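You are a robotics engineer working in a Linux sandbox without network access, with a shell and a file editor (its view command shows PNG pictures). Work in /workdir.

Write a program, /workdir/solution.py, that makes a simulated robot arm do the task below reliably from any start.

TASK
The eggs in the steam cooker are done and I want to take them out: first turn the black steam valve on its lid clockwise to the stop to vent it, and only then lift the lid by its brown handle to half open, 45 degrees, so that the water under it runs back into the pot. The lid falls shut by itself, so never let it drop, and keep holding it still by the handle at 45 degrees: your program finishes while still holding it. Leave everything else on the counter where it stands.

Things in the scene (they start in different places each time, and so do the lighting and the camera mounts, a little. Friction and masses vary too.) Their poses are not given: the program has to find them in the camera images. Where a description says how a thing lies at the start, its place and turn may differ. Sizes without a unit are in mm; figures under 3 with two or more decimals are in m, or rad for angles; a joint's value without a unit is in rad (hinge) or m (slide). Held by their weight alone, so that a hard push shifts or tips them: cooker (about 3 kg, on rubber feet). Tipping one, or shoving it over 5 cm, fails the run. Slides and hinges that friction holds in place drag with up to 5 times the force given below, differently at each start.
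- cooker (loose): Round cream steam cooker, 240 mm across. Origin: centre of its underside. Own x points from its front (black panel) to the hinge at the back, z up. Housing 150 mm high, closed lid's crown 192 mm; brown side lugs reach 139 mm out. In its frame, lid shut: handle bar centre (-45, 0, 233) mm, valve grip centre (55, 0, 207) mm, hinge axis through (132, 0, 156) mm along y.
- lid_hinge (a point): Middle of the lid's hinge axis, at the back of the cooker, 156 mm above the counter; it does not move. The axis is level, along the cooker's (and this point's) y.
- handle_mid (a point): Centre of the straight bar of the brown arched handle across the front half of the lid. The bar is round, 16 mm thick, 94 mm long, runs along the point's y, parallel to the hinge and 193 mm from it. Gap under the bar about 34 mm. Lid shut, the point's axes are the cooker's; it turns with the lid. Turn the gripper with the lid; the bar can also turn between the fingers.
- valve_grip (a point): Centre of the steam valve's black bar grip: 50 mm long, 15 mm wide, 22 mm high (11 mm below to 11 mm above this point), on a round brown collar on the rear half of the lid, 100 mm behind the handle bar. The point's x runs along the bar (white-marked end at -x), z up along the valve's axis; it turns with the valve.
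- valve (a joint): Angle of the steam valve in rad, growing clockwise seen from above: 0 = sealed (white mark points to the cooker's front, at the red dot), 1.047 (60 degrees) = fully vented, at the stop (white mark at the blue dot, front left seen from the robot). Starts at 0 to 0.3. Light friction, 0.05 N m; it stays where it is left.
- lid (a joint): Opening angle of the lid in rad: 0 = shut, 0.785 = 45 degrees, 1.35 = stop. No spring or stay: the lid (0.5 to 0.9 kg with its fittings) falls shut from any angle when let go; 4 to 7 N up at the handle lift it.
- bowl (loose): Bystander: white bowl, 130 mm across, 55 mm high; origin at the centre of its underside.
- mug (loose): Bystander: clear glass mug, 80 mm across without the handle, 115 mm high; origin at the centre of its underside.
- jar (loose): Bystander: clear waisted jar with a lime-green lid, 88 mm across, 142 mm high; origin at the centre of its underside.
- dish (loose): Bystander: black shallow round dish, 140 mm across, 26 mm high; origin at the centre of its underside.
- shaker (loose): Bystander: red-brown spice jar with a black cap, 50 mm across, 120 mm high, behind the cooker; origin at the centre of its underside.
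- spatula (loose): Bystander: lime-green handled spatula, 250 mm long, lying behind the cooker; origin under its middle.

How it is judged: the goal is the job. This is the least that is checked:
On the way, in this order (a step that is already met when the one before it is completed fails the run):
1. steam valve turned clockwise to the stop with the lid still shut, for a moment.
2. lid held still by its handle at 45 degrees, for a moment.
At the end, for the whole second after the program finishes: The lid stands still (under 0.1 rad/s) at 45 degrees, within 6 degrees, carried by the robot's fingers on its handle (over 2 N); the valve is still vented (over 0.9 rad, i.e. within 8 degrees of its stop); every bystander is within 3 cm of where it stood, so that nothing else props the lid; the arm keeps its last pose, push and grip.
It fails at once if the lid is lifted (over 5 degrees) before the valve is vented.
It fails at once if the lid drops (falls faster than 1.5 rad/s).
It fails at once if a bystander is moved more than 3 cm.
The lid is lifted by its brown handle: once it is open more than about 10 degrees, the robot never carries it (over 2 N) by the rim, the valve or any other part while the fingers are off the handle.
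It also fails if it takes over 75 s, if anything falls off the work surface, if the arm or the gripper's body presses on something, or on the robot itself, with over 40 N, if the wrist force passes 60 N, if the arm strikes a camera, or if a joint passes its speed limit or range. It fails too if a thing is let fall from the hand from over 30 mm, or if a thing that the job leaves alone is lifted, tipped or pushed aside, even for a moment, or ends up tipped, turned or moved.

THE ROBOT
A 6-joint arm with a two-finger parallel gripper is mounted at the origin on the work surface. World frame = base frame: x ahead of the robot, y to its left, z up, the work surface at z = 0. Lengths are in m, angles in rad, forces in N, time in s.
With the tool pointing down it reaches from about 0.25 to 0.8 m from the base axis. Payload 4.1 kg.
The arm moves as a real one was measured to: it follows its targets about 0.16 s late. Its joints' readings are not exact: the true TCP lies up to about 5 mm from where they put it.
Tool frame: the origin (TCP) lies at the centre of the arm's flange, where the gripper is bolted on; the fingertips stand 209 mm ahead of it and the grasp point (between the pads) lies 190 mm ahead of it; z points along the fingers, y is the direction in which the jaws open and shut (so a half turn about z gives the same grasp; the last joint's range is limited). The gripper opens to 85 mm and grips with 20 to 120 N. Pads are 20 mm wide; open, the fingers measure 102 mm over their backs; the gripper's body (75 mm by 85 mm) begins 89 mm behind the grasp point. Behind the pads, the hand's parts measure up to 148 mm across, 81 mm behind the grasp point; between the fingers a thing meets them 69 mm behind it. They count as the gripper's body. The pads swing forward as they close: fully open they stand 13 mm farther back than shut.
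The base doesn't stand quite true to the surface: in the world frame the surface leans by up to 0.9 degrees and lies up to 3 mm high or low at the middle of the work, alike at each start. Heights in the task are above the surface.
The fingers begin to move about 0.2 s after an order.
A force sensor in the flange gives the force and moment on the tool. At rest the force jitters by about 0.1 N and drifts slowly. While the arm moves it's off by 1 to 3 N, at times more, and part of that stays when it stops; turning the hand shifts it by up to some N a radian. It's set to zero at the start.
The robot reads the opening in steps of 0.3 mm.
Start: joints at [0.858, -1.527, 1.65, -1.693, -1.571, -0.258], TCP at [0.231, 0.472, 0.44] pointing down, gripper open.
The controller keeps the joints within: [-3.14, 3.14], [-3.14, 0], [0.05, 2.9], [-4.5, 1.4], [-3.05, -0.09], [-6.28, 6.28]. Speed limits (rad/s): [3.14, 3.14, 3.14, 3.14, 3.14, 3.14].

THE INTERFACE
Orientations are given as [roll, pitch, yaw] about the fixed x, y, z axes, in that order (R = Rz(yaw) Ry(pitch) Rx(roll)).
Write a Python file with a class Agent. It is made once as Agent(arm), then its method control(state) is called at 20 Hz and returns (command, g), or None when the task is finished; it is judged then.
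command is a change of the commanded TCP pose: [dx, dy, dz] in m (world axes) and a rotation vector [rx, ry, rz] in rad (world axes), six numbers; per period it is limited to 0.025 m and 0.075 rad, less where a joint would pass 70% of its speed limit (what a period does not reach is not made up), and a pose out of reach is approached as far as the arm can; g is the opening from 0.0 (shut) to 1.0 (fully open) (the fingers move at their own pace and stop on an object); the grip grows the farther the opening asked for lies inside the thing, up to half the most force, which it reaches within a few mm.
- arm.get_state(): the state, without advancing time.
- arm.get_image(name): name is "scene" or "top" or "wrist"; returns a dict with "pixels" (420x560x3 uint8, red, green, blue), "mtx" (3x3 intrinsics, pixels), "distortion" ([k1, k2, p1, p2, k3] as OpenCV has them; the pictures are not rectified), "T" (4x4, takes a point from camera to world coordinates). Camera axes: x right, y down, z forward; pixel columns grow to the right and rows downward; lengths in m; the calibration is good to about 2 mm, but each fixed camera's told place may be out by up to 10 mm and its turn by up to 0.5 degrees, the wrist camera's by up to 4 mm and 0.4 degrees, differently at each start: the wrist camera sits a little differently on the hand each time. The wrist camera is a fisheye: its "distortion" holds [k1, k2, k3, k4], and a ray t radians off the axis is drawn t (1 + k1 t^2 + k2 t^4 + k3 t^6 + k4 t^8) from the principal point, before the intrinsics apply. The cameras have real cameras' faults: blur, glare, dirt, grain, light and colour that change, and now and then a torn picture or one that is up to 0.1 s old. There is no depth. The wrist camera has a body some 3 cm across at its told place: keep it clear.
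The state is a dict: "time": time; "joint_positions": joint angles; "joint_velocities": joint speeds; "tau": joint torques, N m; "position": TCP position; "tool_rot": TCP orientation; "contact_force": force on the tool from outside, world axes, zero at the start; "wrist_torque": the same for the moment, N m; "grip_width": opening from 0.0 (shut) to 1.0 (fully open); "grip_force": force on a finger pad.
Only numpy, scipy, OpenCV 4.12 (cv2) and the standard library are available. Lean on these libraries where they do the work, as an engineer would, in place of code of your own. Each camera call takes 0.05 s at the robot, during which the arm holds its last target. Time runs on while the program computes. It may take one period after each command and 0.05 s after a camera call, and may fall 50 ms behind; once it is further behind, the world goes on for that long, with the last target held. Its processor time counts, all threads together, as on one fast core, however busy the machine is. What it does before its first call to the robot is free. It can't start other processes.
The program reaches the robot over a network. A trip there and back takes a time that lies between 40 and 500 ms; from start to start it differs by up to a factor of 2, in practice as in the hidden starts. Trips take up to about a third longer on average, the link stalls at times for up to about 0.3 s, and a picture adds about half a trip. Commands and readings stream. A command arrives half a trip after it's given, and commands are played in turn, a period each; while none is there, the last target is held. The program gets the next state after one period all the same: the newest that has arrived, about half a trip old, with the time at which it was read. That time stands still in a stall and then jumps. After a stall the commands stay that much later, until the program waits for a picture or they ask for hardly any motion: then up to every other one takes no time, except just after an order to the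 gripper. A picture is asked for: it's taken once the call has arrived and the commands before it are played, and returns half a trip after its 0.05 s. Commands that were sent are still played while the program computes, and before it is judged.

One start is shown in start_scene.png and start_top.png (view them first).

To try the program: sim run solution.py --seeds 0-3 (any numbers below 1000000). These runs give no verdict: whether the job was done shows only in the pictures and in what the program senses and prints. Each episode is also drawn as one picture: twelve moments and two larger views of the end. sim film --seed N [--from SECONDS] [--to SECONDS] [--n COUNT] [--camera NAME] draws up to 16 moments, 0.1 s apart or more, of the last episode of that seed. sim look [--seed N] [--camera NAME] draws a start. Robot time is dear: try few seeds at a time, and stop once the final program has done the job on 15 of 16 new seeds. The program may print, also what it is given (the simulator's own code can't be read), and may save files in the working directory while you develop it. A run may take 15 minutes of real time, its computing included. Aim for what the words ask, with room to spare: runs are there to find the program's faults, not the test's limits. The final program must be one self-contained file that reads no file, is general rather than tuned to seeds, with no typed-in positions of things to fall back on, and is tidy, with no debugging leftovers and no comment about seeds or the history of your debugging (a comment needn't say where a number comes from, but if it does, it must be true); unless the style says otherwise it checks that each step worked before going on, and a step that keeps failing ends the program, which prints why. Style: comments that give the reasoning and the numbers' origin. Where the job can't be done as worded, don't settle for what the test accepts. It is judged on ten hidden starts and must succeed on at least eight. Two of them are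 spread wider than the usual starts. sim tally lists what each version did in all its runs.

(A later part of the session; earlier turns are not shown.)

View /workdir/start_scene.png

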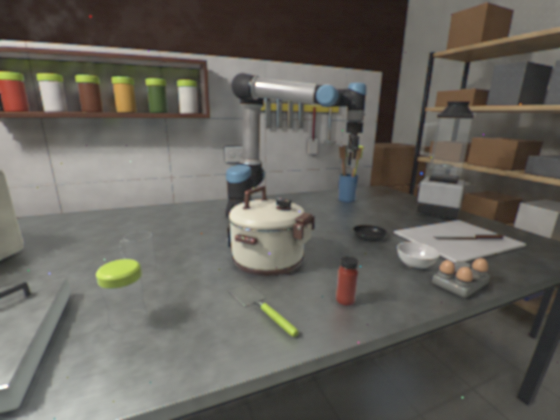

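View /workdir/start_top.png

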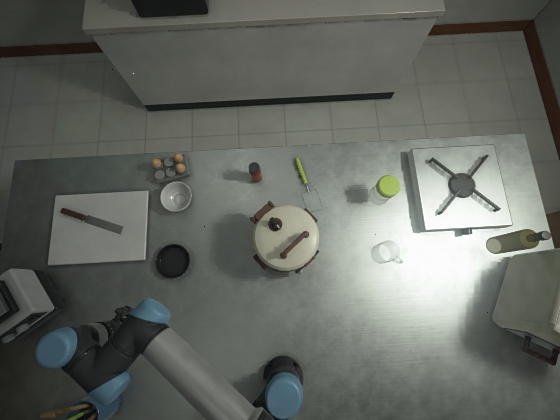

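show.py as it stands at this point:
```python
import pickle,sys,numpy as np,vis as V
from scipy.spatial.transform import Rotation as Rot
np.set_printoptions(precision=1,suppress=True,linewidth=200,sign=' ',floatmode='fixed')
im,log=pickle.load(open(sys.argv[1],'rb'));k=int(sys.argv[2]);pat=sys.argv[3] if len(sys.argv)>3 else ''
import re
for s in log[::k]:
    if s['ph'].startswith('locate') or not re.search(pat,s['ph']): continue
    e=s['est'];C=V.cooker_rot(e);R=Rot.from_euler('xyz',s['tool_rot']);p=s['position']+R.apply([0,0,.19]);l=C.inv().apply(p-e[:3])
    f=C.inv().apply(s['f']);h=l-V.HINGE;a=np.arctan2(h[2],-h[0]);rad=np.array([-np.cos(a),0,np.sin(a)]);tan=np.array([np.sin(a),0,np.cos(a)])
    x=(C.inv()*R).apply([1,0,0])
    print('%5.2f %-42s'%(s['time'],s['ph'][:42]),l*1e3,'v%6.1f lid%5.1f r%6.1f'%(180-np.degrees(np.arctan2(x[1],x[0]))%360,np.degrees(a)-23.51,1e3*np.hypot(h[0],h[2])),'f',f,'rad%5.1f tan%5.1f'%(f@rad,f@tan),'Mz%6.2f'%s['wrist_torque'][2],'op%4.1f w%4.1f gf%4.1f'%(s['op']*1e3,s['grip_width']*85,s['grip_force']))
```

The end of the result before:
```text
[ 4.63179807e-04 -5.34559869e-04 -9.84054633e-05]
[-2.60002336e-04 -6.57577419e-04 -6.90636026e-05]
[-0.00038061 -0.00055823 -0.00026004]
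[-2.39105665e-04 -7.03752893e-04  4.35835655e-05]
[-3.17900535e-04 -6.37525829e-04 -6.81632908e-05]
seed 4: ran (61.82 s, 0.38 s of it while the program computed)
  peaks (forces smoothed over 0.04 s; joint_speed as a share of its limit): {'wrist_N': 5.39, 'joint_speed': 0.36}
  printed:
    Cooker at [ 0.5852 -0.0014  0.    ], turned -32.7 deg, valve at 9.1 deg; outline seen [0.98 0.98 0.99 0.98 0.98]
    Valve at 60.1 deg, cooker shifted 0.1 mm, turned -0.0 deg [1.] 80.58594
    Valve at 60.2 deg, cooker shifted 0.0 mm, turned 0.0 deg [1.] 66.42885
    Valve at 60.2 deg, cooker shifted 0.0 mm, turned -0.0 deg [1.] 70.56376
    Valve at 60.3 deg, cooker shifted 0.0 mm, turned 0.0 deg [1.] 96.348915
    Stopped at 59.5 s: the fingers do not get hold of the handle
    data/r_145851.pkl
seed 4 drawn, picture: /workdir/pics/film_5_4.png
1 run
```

```bash
cd /workdir; python3 show.py data/r_145851.pkl 4 | head -150
```

View /workdir/pics/film_5_4.png

```text
13.39 vent/reach_and_grip/move                   [ 78.1 -26.0 319.5] v   1.3 lid 48.3 r 172.2 f [ 0.0  0.0  0.0] rad  0.0 tan  0.0 Mz -0.02 op37.0 w85.1 gf 0.0
13.57 vent/reach_and_grip/move                   [ 78.0 -25.9 319.3] v   1.4 lid 48.2 r 172.0 f [ 0.0  0.0  0.0] rad  0.0 tan  0.0 Mz  0.00 op37.0 w85.1 gf 0.0
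13.78 vent/reach_and_grip/move                   [ 73.7 -20.8 309.8] v   2.9 lid 45.7 r 164.4 f [ 0.0  0.0  0.0] rad  0.0 tan  0.0 Mz -0.01 op37.0 w69.3 gf 0.0
13.99 vent/reach_and_grip/move/settle/wait       [ 63.3  -9.1 287.5] v   6.4 lid 38.9 r 148.3 f [ 0.0  0.0  0.0] rad  0.0 tan  0.0 Mz  0.00 op37.0 w38.2 gf 0.0
14.20 vent/reach_and_grip/move/settle/wait       [ 56.1  -1.3 272.4] v   8.7 lid 33.4 r 139.0 f [ 0.0  0.0  0.0] rad  0.0 tan  0.0 Mz -0.02 op37.0 w37.0 gf 0.0
14.42 vent/reach_and_grip/tare/wait              [ 55.1  -0.1 270.2] v   9.1 lid 32.5 r 137.7 f [ 0.0  0.0  0.0] rad  0.0 tan  0.0 Mz  0.00 op37.0 w37.0 gf 0.0
14.60 vent/reach_and_grip/move                   [ 55.0  -0.0 270.0] v   9.1 lid 32.5 r 137.6 f [ 0.0  0.0 -0.1] rad -0.1 tan -0.0 Mz -0.01 op37.0 w37.0 gf 0.0
14.80 vent/reach_and_grip/move                   [  55.0    0.0  270.0] v   9.1 lid 32.5 r 137.6 f [ 0.3  0.2  0.0] rad -0.1 tan  0.3 Mz  0.00 op37.0 w37.0 gf 0.0
14.98 vent/reach_and_grip/move                   [  55.0    0.0  269.7] v   9.1 lid 32.4 r 137.3 f [ 0.4  0.1  0.1] rad -0.2 tan  0.4 Mz -0.01 op37.0 w37.0 gf 0.0
15.18 vent/reach_and_grip/move                   [ 55.0  -0.0 267.3] v   9.1 lid 31.8 r 135.3 f [ 0.2 -0.1 -0.2] rad -0.3 tan  0.1 Mz -0.01 op37.0 w37.0 gf 0.0
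15.40 vent/reach_and_grip/move                   [  55.0    0.0  260.8] v   9.1 lid 30.2 r 130.1 f [ 0.2 -0.5  0.4] rad  0.2 tan  0.4 Mz -0.02 op37.0 w37.0 gf 0.0
15.61 vent/reach_and_grip/move                   [  55.0    0.0  252.6] v   9.1 lid 27.9 r 123.5 f [-0.1  0.1  0.3] rad  0.3 tan  0.1 Mz -0.01 op37.0 w37.0 gf 0.0
15.77 vent/reach_and_grip/move                   [  55.0    0.0  245.6] v   9.1 lid 25.8 r 118.1 f [-0.2 -0.4  0.2] rad  0.3 tan -0.0 Mz  0.01 op37.0 w37.0 gf 0.0
15.98 vent/reach_and_grip/move                   [ 55.0  -0.0 236.0] v   9.1 lid 22.6 r 111.1 f [-0.2 -0.4 -0.5] rad -0.2 tan -0.5 Mz  0.00 op37.0 w37.0 gf 0.0
16.21 vent/reach_and_grip/move                   [  55.0    0.0  227.5] v   9.1 lid 19.4 r 105.1 f [-1.1 -0.6 -0.2] rad  0.7 tan -0.9 Mz -0.01 op37.0 w37.0 gf 0.0
16.41 vent/reach_and_grip/move/settle/wait       [ 55.0  -0.0 222.4] v   9.1 lid 17.3 r 101.7 f [-0.3 -0.3  0.1] rad  0.3 tan -0.1 Mz -0.01 op37.0 w37.0 gf 0.0
16.61 vent/reach_and_grip/move/settle/wait       [ 55.0  -0.0 220.3] v   9.1 lid 16.3 r 100.3 f [ 0.2  0.2  0.1] rad -0.1 tan  0.2 Mz  0.01 op37.0 w37.0 gf 0.0
16.81 vent/reach_and_grip/tare/wait              [  55.0    0.0  220.0] v   9.1 lid 16.2 r 100.2 f [-0.0 -0.1  0.3] rad  0.2 tan  0.2 Mz -0.02 op37.0 w37.0 gf 0.0
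17.01 vent/reach_and_grip/close_on/wait          [  55.0    0.0  220.0] v   9.1 lid 16.2 r 100.1 f [-0.1 -0.0  0.2] rad  0.2 tan  0.0 Mz -0.00 op22.2 w37.0 gf 0.0
17.20 vent/reach_and_grip/close_on/wait          [ 55.0  -0.0 220.0] v   9.1 lid 16.2 r 100.1 f [-0.3 -0.0 -0.2] rad  0.1 tan -0.3 Mz -0.01 op20.2 w37.0 gf 0.0
17.38 vent/reach_and_grip/close_on/wait          [  55.0    0.0  220.0] v   9.1 lid 16.2 r 100.1 f [-0.3  0.1 -0.1] rad  0.2 tan -0.2 Mz -0.00 op17.7 w22.7 gf 0.0
17.60 vent/reach_and_grip/close_on/wait          [ 55.0  -0.0 220.0] v   9.1 lid 16.2 r 100.1 f [ 0.3 -0.2 -0.1] rad -0.3 tan  0.1 Mz -0.00 op15.2 w20.8 gf 0.0
17.80 vent/reach_and_grip/close_on/wait          [  55.0    0.0  220.0] v   9.1 lid 16.2 r 100.1 f [-0.1 -0.0 -0.2] rad -0.1 tan -0.2 Mz -0.01 op13.5 w18.3 gf 0.0
18.01 vent/reach_and_grip/close_on/wait          [ 55.0  -0.0 220.0] v   9.1 lid 16.2 r 100.1 f [ 0.1  0.1 -0.3] rad -0.3 tan -0.1 Mz -0.00 op13.0 w15.5 gf 0.0
18.21 vent/reach_and_grip/close_on/wait          [ 55.0  -0.1 220.1] v   9.1 lid 16.3 r 100.2 f [-0.5 -0.7  1.8] rad  1.5 tan  1.1 Mz -0.02 op13.0 w14.0 gf14.5
18.41 vent/turn_valve/move                       [ 55.0  -0.1 220.1] v   9.1 lid 16.3 r 100.2 f [-0.5 -0.7  1.6] rad  1.4 tan  0.9 Mz -0.03 op13.0 w13.4 gf21.8
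18.62 vent/turn_valve/move                       [ 55.0  -0.1 220.1] v   9.1 lid 16.3 r 100.2 f [-0.3 -0.7  1.3] rad  1.1 tan  0.8 Mz -0.03 op13.0 w13.4 gf21.8
18.81 vent/turn_valve/move                       [ 55.0  -0.1 220.1] v   9.8 lid 16.3 r 100.2 f [-0.4 -1.0  1.2] rad  1.1 tan  0.6 Mz  0.17 op13.0 w13.4 gf21.8
18.98 vent/turn_valve/move                       [ 55.0  -0.1 220.1] v  13.5 lid 16.3 r 100.2 f [-0.3 -1.5  1.5] rad  1.2 tan  0.9 Mz  0.15 op13.0 w13.4 gf21.8
19.20 vent/turn_valve/move                       [ 55.0  -0.1 220.1] v  22.1 lid 16.3 r 100.2 f [-0.6 -1.8  1.4] rad  1.3 tan  0.7 Mz  0.18 op13.0 w13.4 gf21.8
19.41 vent/turn_valve/move                       [ 55.0  -0.1 220.1] v  32.8 lid 16.3 r 100.2 f [-1.2 -1.9  1.8] rad  2.1 tan  0.6 Mz  0.16 op13.0 w13.4 gf21.8
19.61 vent/turn_valve/move                       [ 55.0  -0.1 220.1] v  43.0 lid 16.3 r 100.2 f [-1.3 -1.7  1.9] rad  2.2 tan  0.6 Mz  0.16 op13.0 w13.4 gf21.9
19.81 vent/turn_valve/move/settle/wait           [ 55.0  -0.1 220.1] v  51.1 lid 16.3 r 100.2 f [-2.1 -1.6  1.9] rad  2.9 tan  0.2 Mz  0.17 op13.0 w13.4 gf21.9
20.01 vent/turn_valve/move/settle/wait           [ 55.0  -0.2 220.1] v  55.2 lid 16.3 r 100.2 f [-1.0 -1.8  1.7] rad  1.8 tan  0.6 Mz  0.15 op13.0 w13.4 gf21.9
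20.19 vent/turn_valve/move/settle/wait           [ 55.0  -0.2 220.1] v  55.9 lid 16.3 r 100.2 f [-1.7 -1.9  1.7] rad  2.4 tan  0.3 Mz  0.16 op13.0 w13.4 gf21.9
20.41 vent/turn_valve/move                       [ 55.0  -0.2 220.1] v  56.0 lid 16.3 r 100.2 f [-1.4 -1.7  1.8] rad  2.2 tan  0.5 Mz  0.16 op13.0 w13.4 gf21.9
20.60 vent/turn_valve/move                       [ 54.9  -0.2 220.1] v  56.1 lid 16.3 r 100.2 f [-1.4 -1.9  1.8] rad  2.2 tan  0.5 Mz  0.17 op13.0 w13.4 gf21.9
20.78 vent/turn_valve/move/settle/wait           [ 55.0  -0.2 220.1] v  57.5 lid 16.3 r 100.2 f [-1.6 -2.3  1.8] rad  2.4 tan  0.4 Mz  0.15 op13.0 w13.4 gf21.9
21.01 vent/turn_valve/move/settle/wait           [ 54.9  -0.2 220.1] v  59.6 lid 16.3 r 100.3 f [-2.1 -2.1  1.8] rad  2.8 tan  0.0 Mz  0.14 op13.0 w13.4 gf21.9
21.21 vent/turn_valve/wait                       [ 55.0  -0.2 220.1] v  59.9 lid 16.3 r 100.2 f [-2.2 -2.5  2.1] rad  3.0 tan  0.3 Mz  0.15 op13.0 w13.4 gf21.9
21.39 vent/turn_valve/wait                       [ 55.0  -0.2 220.1] v  60.0 lid 16.3 r 100.2 f [-2.4 -2.2  2.5] rad  3.5 tan  0.4 Mz  0.16 op13.0 w13.4 gf21.9
21.59 vent/turn_valve/move                       [ 54.9  -0.2 220.1] v  60.0 lid 16.3 r 100.2 f [-2.1 -2.3  2.5] rad  3.2 tan  0.5 Mz  0.15 op13.0 w13.4 gf21.9
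21.78 vent/turn_valve/move                       [ 54.9  -0.2 220.1] v  60.0 lid 16.3 r 100.2 f [-2.3 -2.3  2.2] rad  3.2 tan  0.3 Mz  0.15 op13.0 w13.4 gf21.9
21.97 vent/turn_valve/move/settle/wait           [ 55.0  -0.2 220.1] v  60.3 lid 16.3 r 100.2 f [-2.0 -2.4  2.7] rad  3.3 tan  0.8 Mz  0.15 op13.0 w13.4 gf21.9
22.18 vent/turn_valve/move/settle/wait           [ 55.0  -0.2 220.1] v  60.9 lid 16.3 r 100.2 f [-1.9 -1.8  2.1] rad  2.8 tan  0.5 Mz  0.31 op13.0 w13.4 gf22.0
22.40 vent/turn_valve/wait                       [ 54.9  -0.2 220.1] v  61.1 lid 16.3 r 100.2 f [-1.9 -1.9  2.3] rad  2.9 tan  0.6 Mz  0.35 op13.0 w13.4 gf22.1
22.61 vent/turn_valve/wait                       [ 55.0  -0.1 220.1] v  61.1 lid 16.3 r 100.2 f [-1.6 -1.8  2.0] rad  2.6 tan  0.5 Mz  0.37 op13.0 w13.4 gf22.1
22.81 vent/turn_valve/move                       [ 54.9  -0.1 220.1] v  61.1 lid 16.3 r 100.2 f [-1.9 -2.2  2.1] rad  2.8 tan  0.5 Mz  0.36 op13.0 w13.4 gf22.1
22.99 vent/turn_valve/move                       [ 55.0  -0.2 220.1] v  61.2 lid 16.3 r 100.2 f [-1.9 -1.8  2.3] rad  2.9 tan  0.5 Mz  0.37 op13.0 w13.4 gf22.2
23.21 vent/turn_valve/move/settle/wait           [ 55.0  -0.1 220.1] v  61.7 lid 16.3 r 100.2 f [-1.9 -2.1  2.5] rad  3.1 tan  0.7 Mz  0.48 op13.0 w13.4 gf23.0
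23.41 vent/turn_valve/move/settle/wait           [ 55.0  -0.1 220.1] v  62.2 lid 16.3 r 100.3 f [-1.7 -2.6  2.3] rad  2.8 tan  0.7 Mz  0.56 op13.0 w13.4 gf23.8
23.61 vent/turn_valve/wait                       [ 55.0  -0.1 220.1] v  62.2 lid 16.3 r 100.2 f [-1.6 -2.5  2.4] rad  2.8 tan  0.9 Mz  0.57 op13.0 w13.4 gf24.0
23.79 vent/open_to/wait                          [ 55.0  -0.1 220.1] v  62.3 lid 16.3 r 100.2 f [-1.6 -2.7  2.4] rad  2.8 tan  0.8 Mz  0.57 op40.0 w13.4 gf24.0
23.98 vent/open_to/wait                          [ 54.9  -0.1 220.1] v  62.3 lid 16.3 r 100.3 f [-1.7 -2.6  2.4] rad  2.8 tan  0.7 Mz  0.58 op40.0 w13.4 gf24.0
24.20 vent/open_to/wait                          [ 55.0  -0.1 220.1] v  62.3 lid 16.3 r 100.2 f [-1.7 -2.6  2.2] rad  2.7 tan  0.6 Mz  0.58 op40.0 w13.4 gf24.0
24.42 vent/move                                  [ 55.0  -0.0 220.0] v  62.3 lid 16.2 r 100.1 f [-0.5 -0.6 -0.0] rad  0.4 tan -0.3 Mz  0.01 op40.0 w39.7 gf 0.0
24.60 vent/move                                  [  55.0    0.0  220.0] v  62.3 lid 16.2 r 100.1 f [-0.4 -0.4  0.1] rad  0.4 tan -0.2 Mz -0.01 op40.0 w40.1 gf 0.0
24.81 vent/move                                  [ 55.0  -0.0 221.7] v  62.3 lid 16.9 r 101.2 f [-0.0 -0.4 -0.4] rad -0.3 tan -0.3 Mz  0.01 op40.0 w40.1 gf 0.0
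25.00 vent/move                                  [ 55.2  -0.1 232.0] v  62.3 lid 21.2 r 108.1 f [-0.5 -1.0 -0.3] rad  0.2 tan -0.6 Mz -0.01 op40.0 w40.1 gf 0.0
25.21 vent/look_again/look/move                  [ 55.5  -0.3 249.9] v  62.3 lid 27.3 r 121.1 f [-0.1  0.4 -0.5] rad -0.3 tan -0.4 Mz -0.00 op40.0 w40.1 gf 0.0
25.39 vent/look_again/look/move                  [ 55.7  -0.5 263.7] v  62.3 lid 31.2 r 132.0 f [-0.4 -0.2 -0.7] rad -0.3 tan -0.7 Mz  0.01 op40.0 w40.1 gf 0.0
25.60 vent/look_again/look/move                  [ 53.9  -2.3 270.5] v  63.0 lid 32.2 r 138.6 f [ 0.3  0.4 -1.0] rad -1.0 tan -0.3 Mz  0.00 op40.0 w40.1 gf 0.0
25.80 vent/look_again/look/move                  [ 41.1 -14.8 279.9] v  67.8 lid 30.2 r 153.7 f [ 0.0 -0.2 -0.8] rad -0.7 tan -0.5 Mz  0.02 op40.0 w40.1 gf 0.0
25.98 vent/look_again/look/move                  [ 21.4 -34.2 294.0] v  75.3 lid 27.8 r 176.9 f [-0.3 -0.1  0.1] rad  0.3 tan -0.1 Mz  0.01 op40.0 w40.1 gf 0.0
26.20 vent/look_again/look/move/settle/wait      [ -2.5 -57.4 310.7] v  84.3 lid 25.5 r 205.0 f [-0.4 -1.0 -1.0] rad -0.4 tan -1.0 Mz  0.00 op40.0 w40.1 gf 0.0
26.40 vent/look_again/look/move/settle/wait      [-15.2 -69.6 319.5] v  89.0 lid 24.5 r 220.0 f [-0.7 -1.4 -0.7] rad -0.0 tan -1.0 Mz -0.02 op40.0 w40.1 gf 0.0
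26.61 vent/look_again/look/move/settle/wait      [-17.6 -71.9 320.8] v  89.9 lid 24.3 r 222.6 f [ 0.3 -0.2 -0.3] rad -0.4 tan -0.0 Mz -0.01 op40.0 w40.1 gf 0.0
27.12 grasp_handle/reach_and_grip/move           [-17.8 -72.0 320.9] v  90.0 lid 24.2 r 222.8 f [-0.2 -0.1 -0.5] rad -0.2 tan -0.4 Mz  0.00 op38.0 w40.1 gf 0.0
27.30 grasp_handle/reach_and_grip/move           [-17.8 -71.9 320.9] v  90.0 lid 24.2 r 222.8 f [-0.2 -0.2 -0.4] rad -0.2 tan -0.4 Mz -0.00 op38.0 w40.1 gf 0.0
27.52 grasp_handle/reach_and_grip/move           [-21.6 -66.1 317.2] v  90.0 lid 22.9 r 222.6 f [ 1.2 -0.9  0.1] rad -0.7 tan  0.9 Mz  0.01 op38.0 w37.9 gf 0.0
27.72 grasp_handle/reach_and_grip/move           [-32.8 -49.7 307.3] v  90.0 lid 19.0 r 223.7 f [ 0.4 -0.7 -0.9] rad -0.9 tan -0.4 Mz  0.00 op38.0 w37.9 gf 0.0
27.93 grasp_handle/reach_and_grip/move           [-47.4 -28.2 294.2] v  90.0 lid 14.1 r 226.5 f [-0.1 -0.3  0.7] rad  0.5 tan  0.5 Mz  0.00 op38.0 w37.9 gf 0.0
28.12 grasp_handle/reach_and_grip/move/settle/wa [-61.2  -9.0 282.5] v  89.9 lid  9.7 r 231.0 f [-1.0  0.4 -0.9] rad  0.3 tan -1.2 Mz  0.01 op38.0 w37.9 gf 0.0
28.32 grasp_handle/reach_and_grip/move/settle/wa [-67.3  -1.1 277.9] v  90.0 lid  7.9 r 233.6 f [ 0.1 -1.0 -0.5] rad -0.3 tan -0.4 Mz -0.01 op38.0 w37.9 gf 0.0
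28.48 grasp_handle/reach_and_grip/move/settle/wa [-68.0  -0.1 277.4] v  90.0 lid  7.8 r 234.0 f [ 0.2 -1.1 -0.2] rad -0.3 tan -0.1 Mz -0.01 op38.0 w37.9 gf 0.0
28.71 grasp_handle/reach_and_grip/tare/wait      [-68.1  -0.0 277.4] v  90.0 lid  7.7 r 234.0 f [ 0.0 -0.9 -0.0] rad -0.0 tan -0.0 Mz -0.02 op38.0 w37.9 gf 0.0
28.93 grasp_handle/reach_and_grip/move           [-68.1   0.0 277.4] v  90.0 lid  7.7 r 234.0 f [-0.1 -0.2 -0.1] rad -0.0 tan -0.2 Mz -0.03 op38.0 w37.9 gf 0.0
29.12 grasp_handle/reach_and_grip/move           [-68.0  -0.0 277.2] v  90.0 lid  7.7 r 233.9 f [-0.2  0.4 -0.1] rad  0.1 tan -0.2 Mz -0.02 op38.0 w37.9 gf 0.0
29.31 grasp_handle/reach_and_grip/move           [-67.1   0.0 275.5] v  90.0 lid  7.5 r 232.2 f [-0.0 -0.1 -0.1] rad -0.1 tan -0.1 Mz -0.02 op38.0 w37.9 gf 0.0
29.52 grasp_handle/reach_and_grip/move           [-64.5   0.0 270.5] v  90.0 lid  6.7 r 227.4 f [-0.8 -0.1 -0.5] rad  0.5 tan -0.9 Mz -0.03 op38.0 w37.9 gf 0.0
29.72 grasp_handle/reach_and_grip/move           [-61.1   0.0 264.1] v  90.0 lid  5.7 r 221.3 f [-0.2  0.4 -0.4] rad  0.0 tan -0.5 Mz -0.02 op38.0 w37.9 gf 0.0
29.92 grasp_handle/reach_and_grip/move           [-57.1   0.0 256.4] v  90.0 lid  4.4 r 214.1 f [-0.5  0.4 -0.3] rad  0.3 tan -0.5 Mz -0.03 op38.0 w37.9 gf 0.0
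30.12 grasp_handle/reach_and_grip/move           [-53.0   0.0 248.5] v  90.0 lid  3.0 r 206.9 f [-0.8  0.1 -0.1] rad  0.7 tan -0.5 Mz -0.02 op38.0 w37.9 gf 0.0
30.32 grasp_handle/reach_and_grip/move           [-49.2   0.0 241.2] v  90.0 lid  1.7 r 200.3 f [-0.9  1.2 -1.2] rad  0.3 tan -1.5 Mz -0.01 op38.0 w37.9 gf 0.0
30.52 grasp_handle/reach_and_grip/move/settle/wa [-46.6  -0.0 236.1] v  90.0 lid  0.6 r 195.8 f [-0.8  0.8 -0.2] rad  0.7 tan -0.5 Mz -0.00 op38.0 w37.9 gf 0.0
30.69 grasp_handle/reach_and_grip/move/settle/wa [-45.4  -0.0 233.6] v  90.0 lid  0.1 r 193.6 f [-0.8  1.1 -0.6] rad  0.5 tan -0.9 Mz -0.00 op38.0 w37.9 gf 0.0
30.90 grasp_handle/reach_and_grip/tare/wait      [-45.0  -0.0 233.1] v  90.0 lid  0.0 r 193.1 f [-0.9  1.3 -0.3] rad  0.7 tan -0.6 Mz -0.01 op38.0 w37.9 gf 0.0
31.12 grasp_handle/reach_and_grip/close_on/wait  [-45.0  -0.0 233.0] v  90.0 lid  0.0 r 193.0 f [-0.1 -0.2  0.1] rad  0.1 tan  0.1 Mz -0.01 op23.3 w37.9 gf 0.0
31.31 grasp_handle/reach_and_grip/close_on/wait  [-45.0   0.0 233.0] v  90.0 lid  0.0 r 193.0 f [-0.2 -0.4 -0.1] rad  0.1 tan -0.2 Mz -0.00 op20.9 w37.9 gf 0.0
31.52 grasp_handle/reach_and_grip/close_on/wait  [-45.0   0.0 233.0] v  90.0 lid  0.0 r 193.0 f [-0.1 -0.1 -0.1] rad  0.0 tan -0.2 Mz -0.00 op17.5 w24.2 gf 0.0
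31.70 grasp_handle/reach_and_grip/close_on/wait  [-45.0   0.0 233.0] v  90.0 lid  0.0 r 193.0 f [ 0.0 -0.1 -0.1] rad -0.1 tan -0.1 Mz -0.01 op13.9 w21.7 gf 0.0
31.92 grasp_handle/reach_and_grip/close_on/wait  [-45.0   0.0 233.0] v  90.0 lid  0.0 r 193.0 f [ 0.0 -0.2  0.1] rad -0.0 tan  0.1 Mz -0.01 op11.1 w18.3 gf 0.0
32.08 grasp_handle/reach_and_grip/close_on/wait  [-44.9   0.0 233.1] v  90.0 lid  0.1 r 193.0 f [ 0.8 -0.3  1.4] rad -0.2 tan  1.6 Mz -0.01 op10.0 w15.2 gf 8.8
32.31 grasp_handle/reach_and_grip/close_on/wait  [-44.9   0.0 233.3] v  90.0 lid  0.1 r 193.1 f [-2.3 -1.3  3.2] rad  3.3 tan  2.0 Mz -0.16 op10.0 w12.7 gf46.0
32.52 grasp_handle/reach_and_grip/close_on/wait  [-44.9   0.0 233.4] v  90.0 lid  0.1 r 193.1 f [-3.3 -1.6  3.8] rad  4.6 tan  2.2 Mz -0.20 op10.0 w11.8 gf58.8
32.71 grasp_handle/reach_and_grip/close_on/wait  [-44.9   0.0 233.4] v  90.0 lid  0.1 r 193.1 f [-3.4 -1.5  3.8] rad  4.6 tan  2.1 Mz -0.21 op10.0 w11.8 gf58.8
32.92 grasp_handle/reach_and_grip/close_on/wait  [-44.9   0.0 233.4] v  90.0 lid  0.1 r 193.1 f [-3.2 -1.6  3.9] rad  4.5 tan  2.3 Mz -0.21 op10.0 w11.8 gf58.8
33.12 grasp_handle/reach_and_grip/close_on/wait  [-44.9   0.0 233.4] v  90.0 lid  0.1 r 193.1 f [-3.1 -1.9  4.1] rad  4.5 tan  2.5 Mz -0.21 op10.0 w11.8 gf58.8
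33.33 grasp_handle/reach_and_grip/close_on/wait  [-44.9   0.0 233.4] v  90.0 lid  0.1 r 193.1 f [-3.2 -1.4  3.8] rad  4.5 tan  2.2 Mz -0.22 op10.0 w11.8 gf58.8
33.48 grasp_handle/reach_and_grip/close_on/wait  [-44.9   0.0 233.4] v  90.0 lid  0.1 r 193.1 f [-3.4 -1.5  3.8] rad  4.6 tan  2.1 Mz -0.21 op10.0 w11.8 gf58.8
33.72 grasp_handle/reach_and_grip/close_on/wait  [-44.9   0.0 233.4] v  90.0 lid  0.1 r 193.1 f [-3.0 -1.7  4.0] rad  4.4 tan  2.4 Mz -0.23 op10.0 w11.8 gf58.8
33.84 grasp_handle/reach_and_grip/close_on/wait  [-44.9   0.0 233.4] v  90.0 lid  0.1 r 193.1 f [-3.2 -1.5  3.7] rad  4.4 tan  2.2 Mz -0.22 op10.0 w11.8 gf58.8
34.12 grasp_handle/reach_and_grip/close_on/wait  [-44.9   0.0 233.4] v  90.0 lid  0.1 r 193.1 f [-3.2 -1.5  4.0] rad  4.6 tan  2.4 Mz -0.20 op10.0 w11.8 gf58.8
34.31 grasp_handle/reach_and_grip/open_to/wait   [-44.9   0.0 233.4] v  90.0 lid  0.1 r 193.1 f [-3.1 -1.4  3.8] rad  4.4 tan  2.3 Mz -0.19 op38.0 w11.8 gf58.8
34.52 grasp_handle/reach_and_grip/open_to/wait   [-44.9   0.0 233.4] v  90.0 lid  0.1 r 193.1 f [-3.3 -1.6  3.9] rad  4.6 tan  2.3 Mz -0.20 op38.0 w11.8 gf58.8
34.72 grasp_handle/reach_and_grip/open_to/wait   [-45.0  -0.0 233.0] v  90.0 lid  0.0 r 193.0 f [-0.3 -0.8  0.1] rad  0.3 tan -0.1 Mz -0.01 op38.0 w35.1 gf 0.0
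34.90 grasp_handle/reach_and_grip/move           [-45.0   0.0 233.0] v  90.0 lid  0.0 r 193.0 f [-0.2 -0.6 -0.1] rad  0.1 tan -0.2 Mz -0.02 op38.0 w37.9 gf 0.0
35.12 grasp_handle/reach_and_grip/move           [-45.3   0.0 233.5] v  90.0 lid  0.1 r 193.5 f [ 0.3 -0.4 -0.3] rad -0.4 tan -0.2 Mz -0.01 op38.0 w37.9 gf 0.0
35.33 grasp_handle/reach_and_grip/move           [-48.8  -0.0 240.3] v  90.0 lid  1.5 r 199.5 f [ 0.7 -0.5 -1.2] rad -1.1 tan -0.8 Mz -0.01 op38.0 w37.9 gf 0.0
35.52 grasp_handle/reach_and_grip/move           [-54.9   0.0 252.1] v  90.0 lid  3.7 r 210.2 f [ 0.7 -0.8 -0.6] rad -0.9 tan -0.2 Mz -0.02 op38.0 w37.9 gf 0.0
35.72 grasp_handle/reach_and_grip/move/settle/wa [-61.7   0.1 265.2] v  90.0 lid  5.9 r 222.4 f [ 0.8 -0.2 -0.3] rad -0.8 tan  0.1 Mz  0.01 op38.0 w37.9 gf 0.0
35.92 grasp_handle/reach_and_grip/move/settle/wa [-66.7   0.1 274.8] v  90.0 lid  7.4 r 231.5 f [ 0.6 -0.4 -0.3] rad -0.7 tan  0.0 Mz -0.01 op38.0 w37.9 gf 0.0
36.12 grasp_handle/look_again/look/move          [-67.9   0.0 277.1] v  90.0 lid  7.7 r 233.8 f [ 0.6  0.0 -0.7] rad -0.8 tan -0.3 Mz -0.01 op38.0 w37.9 gf 0.0
36.32 grasp_handle/look_again/look/move          [-68.1   0.0 277.3] v  90.0 lid  7.7 r 234.0 f [ 0.5 -0.1 -0.5] rad -0.6 tan -0.2 Mz -0.00 op38.0 w37.9 gf 0.0
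36.50 grasp_handle/look_again/look/move          [-67.3  -1.3 278.0] v  90.0 lid  8.0 r 233.7 f [ 0.3  0.1 -0.9] rad -0.7 tan -0.6 Mz  0.03 op38.0 w37.9 gf 0.0
36.73 grasp_handle/look_again/look/move          [-57.4 -14.8 286.1] v  89.9 lid 11.0 r 229.7 f [-0.0  0.4 -0.9] rad -0.5 tan -0.7 Mz  0.01 op38.0 w37.9 gf 0.0
36.92 grasp_handle/look_again/look/move          [-41.9 -36.3 299.1] v  89.9 lid 15.9 r 225.2 f [ 0.3 -0.2 -0.5] rad -0.5 tan -0.2 Mz  0.00 op38.0 w37.9 gf 0.0
37.12 grasp_handle/look_again/look/move/settle/w [-27.0 -57.8 312.1] v  90.0 lid 21.0 r 222.8 f [ 1.9 -1.7 -1.0] rad -2.1 tan  0.6 Mz -0.02 op38.0 w37.9 gf 0.0
37.27 grasp_handle/look_again/look/move/settle/w [-20.2 -67.8 318.2] v  90.0 lid 23.3 r 222.4 f [ 0.4 -0.9  0.5] rad  0.1 tan  0.6 Mz -0.00 op38.0 w37.9 gf 0.0
37.52 grasp_handle/look_again/look/move/settle/w [-17.9 -71.9 320.7] v  90.0 lid 24.2 r 222.7 f [ 0.7 -0.0 -0.2] rad -0.6 tan  0.4 Mz -0.00 op38.0 w37.9 gf 0.0
37.73 grasp_handle/reach_and_grip/move           [-17.8 -72.0 320.9] v  90.0 lid 24.2 r 222.8 f [ 0.6  0.1 -0.4] rad -0.7 tan  0.1 Mz -0.00 op38.0 w37.9 gf 0.0
38.22 grasp_handle/reach_and_grip/move           [-17.9 -72.1 320.9] v  90.0 lid 24.2 r 222.8 f [ 0.9  0.0 -0.4] rad -0.9 tan  0.4 Mz -0.00 op38.0 w37.9 gf 0.0
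38.42 grasp_handle/reach_and_grip/move           [-19.0 -70.0 319.6] v  90.0 lid 23.8 r 222.6 f [ 2.2 -0.5  0.4] rad -1.2 tan  1.9 Mz  0.02 op38.0 w37.9 gf 0.0
38.63 grasp_handle/reach_and_grip/move           [-27.8 -56.8 311.5] v  90.0 lid 20.7 r 223.0 f [ 1.2 -0.9  0.4] rad -0.6 tan  1.1 Mz -0.01 op38.0 w37.9 gf 0.0
38.83 grasp_handle/reach_and_grip/move           [-42.6 -35.2 298.4] v  90.0 lid 15.7 r 225.3 f [-0.0 -1.2  0.1] rad  0.0 tan  0.0 Mz -0.03 op38.0 w37.9 gf 0.0
39.02 grasp_handle/reach_and_grip/move/settle/wa [-57.1 -14.6 285.9] v  90.0 lid 11.0 r 229.4 f [-0.3  0.6 -0.2] rad  0.1 tan -0.4 Mz  0.02 op38.0 w37.9 gf 0.0
39.23 grasp_handle/reach_and_grip/move/settle/wa [-66.3  -2.5 278.7] v  90.0 lid  8.2 r 233.2 f [-0.6 -0.7 -0.2] rad  0.4 tan -0.5 Mz  0.01 op38.0 w37.9 gf 0.0
39.41 grasp_handle/reach_and_grip/move/settle/wa [-67.9  -0.3 277.5] v  90.0 lid  7.8 r 233.9 f [ 0.5 -1.0  0.1] rad -0.4 tan  0.3 Mz -0.00 op38.0 w37.9 gf 0.0
39.62 grasp_handle/reach_and_grip/tare/wait      [-68.1  -0.0 277.4] v  90.0 lid  7.7 r 234.0 f [ 0.6 -0.1 -0.2] rad -0.6 tan  0.1 Mz -0.00 op38.0 w37.9 gf 0.0
39.80 grasp_handle/reach_and_grip/move           [-68.1   0.0 277.4] v  90.0 lid  7.7 r 234.0 f [-0.1 -0.3 -0.1] rad  0.0 tan -0.1 Mz -0.01 op38.0 w37.9 gf 0.0
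40.03 grasp_handle/reach_and_grip/move           [-68.0  -0.0 277.3] v  90.0 lid  7.7 r 233.9 f [-0.2  0.1  0.3] rad  0.3 tan  0.1 Mz -0.01 op38.0 w37.9 gf 0.0
40.19 grasp_handle/reach_and_grip/move           [-67.5   0.0 276.2] v  90.0 lid  7.6 r 232.9 f [-0.2 -0.2 -0.1] rad  0.1 tan -0.2 Mz -0.01 op38.0 w37.9 gf 0.0
40.43 grasp_handle/reach_and_grip/move           [-65.1  -0.0 271.6] v  90.0 lid  6.9 r 228.6 f [ 0.2 -0.5  0.0] rad -0.2 tan  0.1 Mz -0.02 op38.0 w37.9 gf 0.0
40.62 grasp_handle/reach_and_grip/move           [-63.0   0.0 267.7] v  90.0 lid  6.3 r 224.7 f [-0.2  0.2  0.1] rad  0.3 tan  0.0 Mz -0.01 op38.0 w37.9 gf 0.0
40.80 grasp_handle/reach_and_grip/move           [-59.8   0.0 261.4] v  90.0 lid  5.3 r 218.8 f [-0.3 -0.4  0.2] rad  0.3 tan -0.0 Mz -0.00 op38.0 w37.9 gf 0.0
41.03 grasp_handle/reach_and_grip/move           [-54.8   0.0 252.0] v  90.0 lid  3.7 r 210.0 f [-0.8 -0.3  0.2] rad  0.8 tan -0.2 Mz -0.01 op38.0 w37.9 gf 0.0
41.22 grasp_handle/reach_and_grip/move           [-51.1   0.0 244.8] v  90.0 lid  2.4 r 203.5 f [ 0.1 -0.5 -0.3] rad -0.2 tan -0.2 Mz -0.00 op38.0 w37.9 gf 0.0
41.43 grasp_handle/reach_and_grip/move/settle/wa [-47.6  -0.0 237.9] v  90.0 lid  1.0 r 197.4 f [-0.2 -0.4  0.1] rad  0.3 tan -0.0 Mz -0.01 op38.0 w37.9 gf 0.0
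41.63 grasp_handle/reach_and_grip/move/settle/wa [-45.6  -0.0 234.1] v  90.0 lid  0.2 r 194.0 f [-0.1 -0.2  0.3] rad  0.2 tan  0.2 Mz -0.01 op38.0 w37.9 gf 0.0
41.82 grasp_handle/reach_and_grip/tare/wait      [-45.1  -0.0 233.1] v  90.0 lid  0.0 r 193.1 f [ 0.5  0.1 -0.2] rad -0.5 tan -0.0 Mz -0.01 op38.0 w37.9 gf 0.0
42.01 grasp_handle/reach_and_grip/close_on/wait  [-45.0  -0.0 233.0] v  90.0 lid  0.0 r 193.0 f [ 0.0 -0.0  0.3] rad  0.1 tan  0.3 Mz -0.02 op23.7 w37.9 gf 0.0
42.23 grasp_handle/reach_and_grip/close_on/wait  [-45.0   0.0 233.0] v  90.0 lid -0.0 r 193.0 f [-0.1  0.0 -0.2] rad -0.0 tan -0.3 Mz  0.00 op21.6 w37.9 gf 0.0
42.42 grasp_handle/reach_and_grip/close_on/wait  [-45.0   0.0 233.0] v  90.0 lid  0.0 r 193.0 f [-0.1 -0.0  0.2] rad  0.1 tan  0.1 Mz -0.01 op18.4 w30.7 gf 0.0
42.63 grasp_handle/reach_and_grip/close_on/wait  [-45.0   0.0 233.0] v  90.0 lid  0.0 r 193.0 f [ 0.2  0.0  0.2] rad -0.1 tan  0.2 Mz -0.03 op14.8 w21.7 gf 0.0
42.83 grasp_handle/reach_and_grip/close_on/wait  [-45.0   0.0 233.0] v  90.0 lid  0.0 r 193.0 f [ 0.2  0.2  0.2] rad -0.2 tan  0.2 Mz  0.00 op11.7 w18.6 gf 0.0
43.02 grasp_handle/reach_and_grip/close_on/wait  [-44.9  -0.0 233.1] v  90.0 lid  0.0 r 193.0 f [ 1.2  0.1  1.1] rad -0.7 tan  1.5 Mz  0.02 op10.1 w15.2 gf 6.1
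43.23 grasp_handle/reach_and_grip/close_on/wait  [-44.9   0.0 233.3] v  90.0 lid  0.1 r 193.1 f [-2.3 -0.8  3.6] rad  3.6 tan  2.4 Mz -0.16 op10.0 w12.7 gf44.2
43.43 grasp_handle/reach_and_grip/close_on/wait  [-44.9   0.0 233.4] v  90.0 lid  0.1 r 193.1 f [-2.8 -1.1  3.9] rad  4.1 tan  2.5 Mz -0.21 op10.0 w11.8 gf58.8
43.62 grasp_handle/reach_and_grip/close_on/wait  [-44.9   0.0 233.4] v  90.0 lid  0.1 r 193.1 f [-3.1 -0.8  4.1] rad  4.5 tan  2.5 Mz -0.21 op10.0 w11.8 gf58.8
43.83 grasp_handle/reach_and_grip/close_on/wait  [-44.9   0.0 233.4] v  90.0 lid  0.1 r 193.1 f [-2.9 -0.9  4.1] rad  4.3 tan  2.6 Mz -0.21 op10.0 w11.8 gf58.8
Traceback (most recent call last):
  File "/workdir/show.py", line 11, in <module>
    print('%5.2f %-42s'%(s['time'],s['ph'][:42]),l*1e3,'v%6.1f lid%5.1f r%6.1f'%(180-np.degrees(np.arctan2(x[1],x[0]))%360,np.degrees(a)-23.51,1e3*np.hypot(h[0],h[2])),'f',f,'rad%5.1f tan%5.1f'%(f@rad,f@tan),'Mz%6.2f'%s['wrist_torque'][2],'op%4.1f w%4.1f gf%4.1f'%(s['op']*1e3,s['grip_width']*85,s['grip_force']))
    ~~~~~^^^^^^^^^^^^^^^^^^^^^^^^^^^^^^^^^^^^^^^^^^^^^^^^^^^^^^^^^^^^^^^^^^^^^^^^^^^^^^^^^^^^^^^^^^^^^^^^^^^^^^^^^^^^^^^^^^^^^^^^^^^^^^^^^^^^^^^^^^^^^^^^^^^^^^^^^^^^^^^^^^^^^^^^^^^^^^^^^^^^^^^^^^^^^^^^^^^^^^^^^^^^^^^^^^^^^^^^^^^^^^^^^^^^^^^^^^^^^^^^^^^^^^^^^^^^^^^^^^^^^^^^^^^^^^^^^^^^^^^^^^^^^^^^^^^^^^^^^^^^^^^^
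BrokenPipeError: [Errno 32] Broken pipe
```

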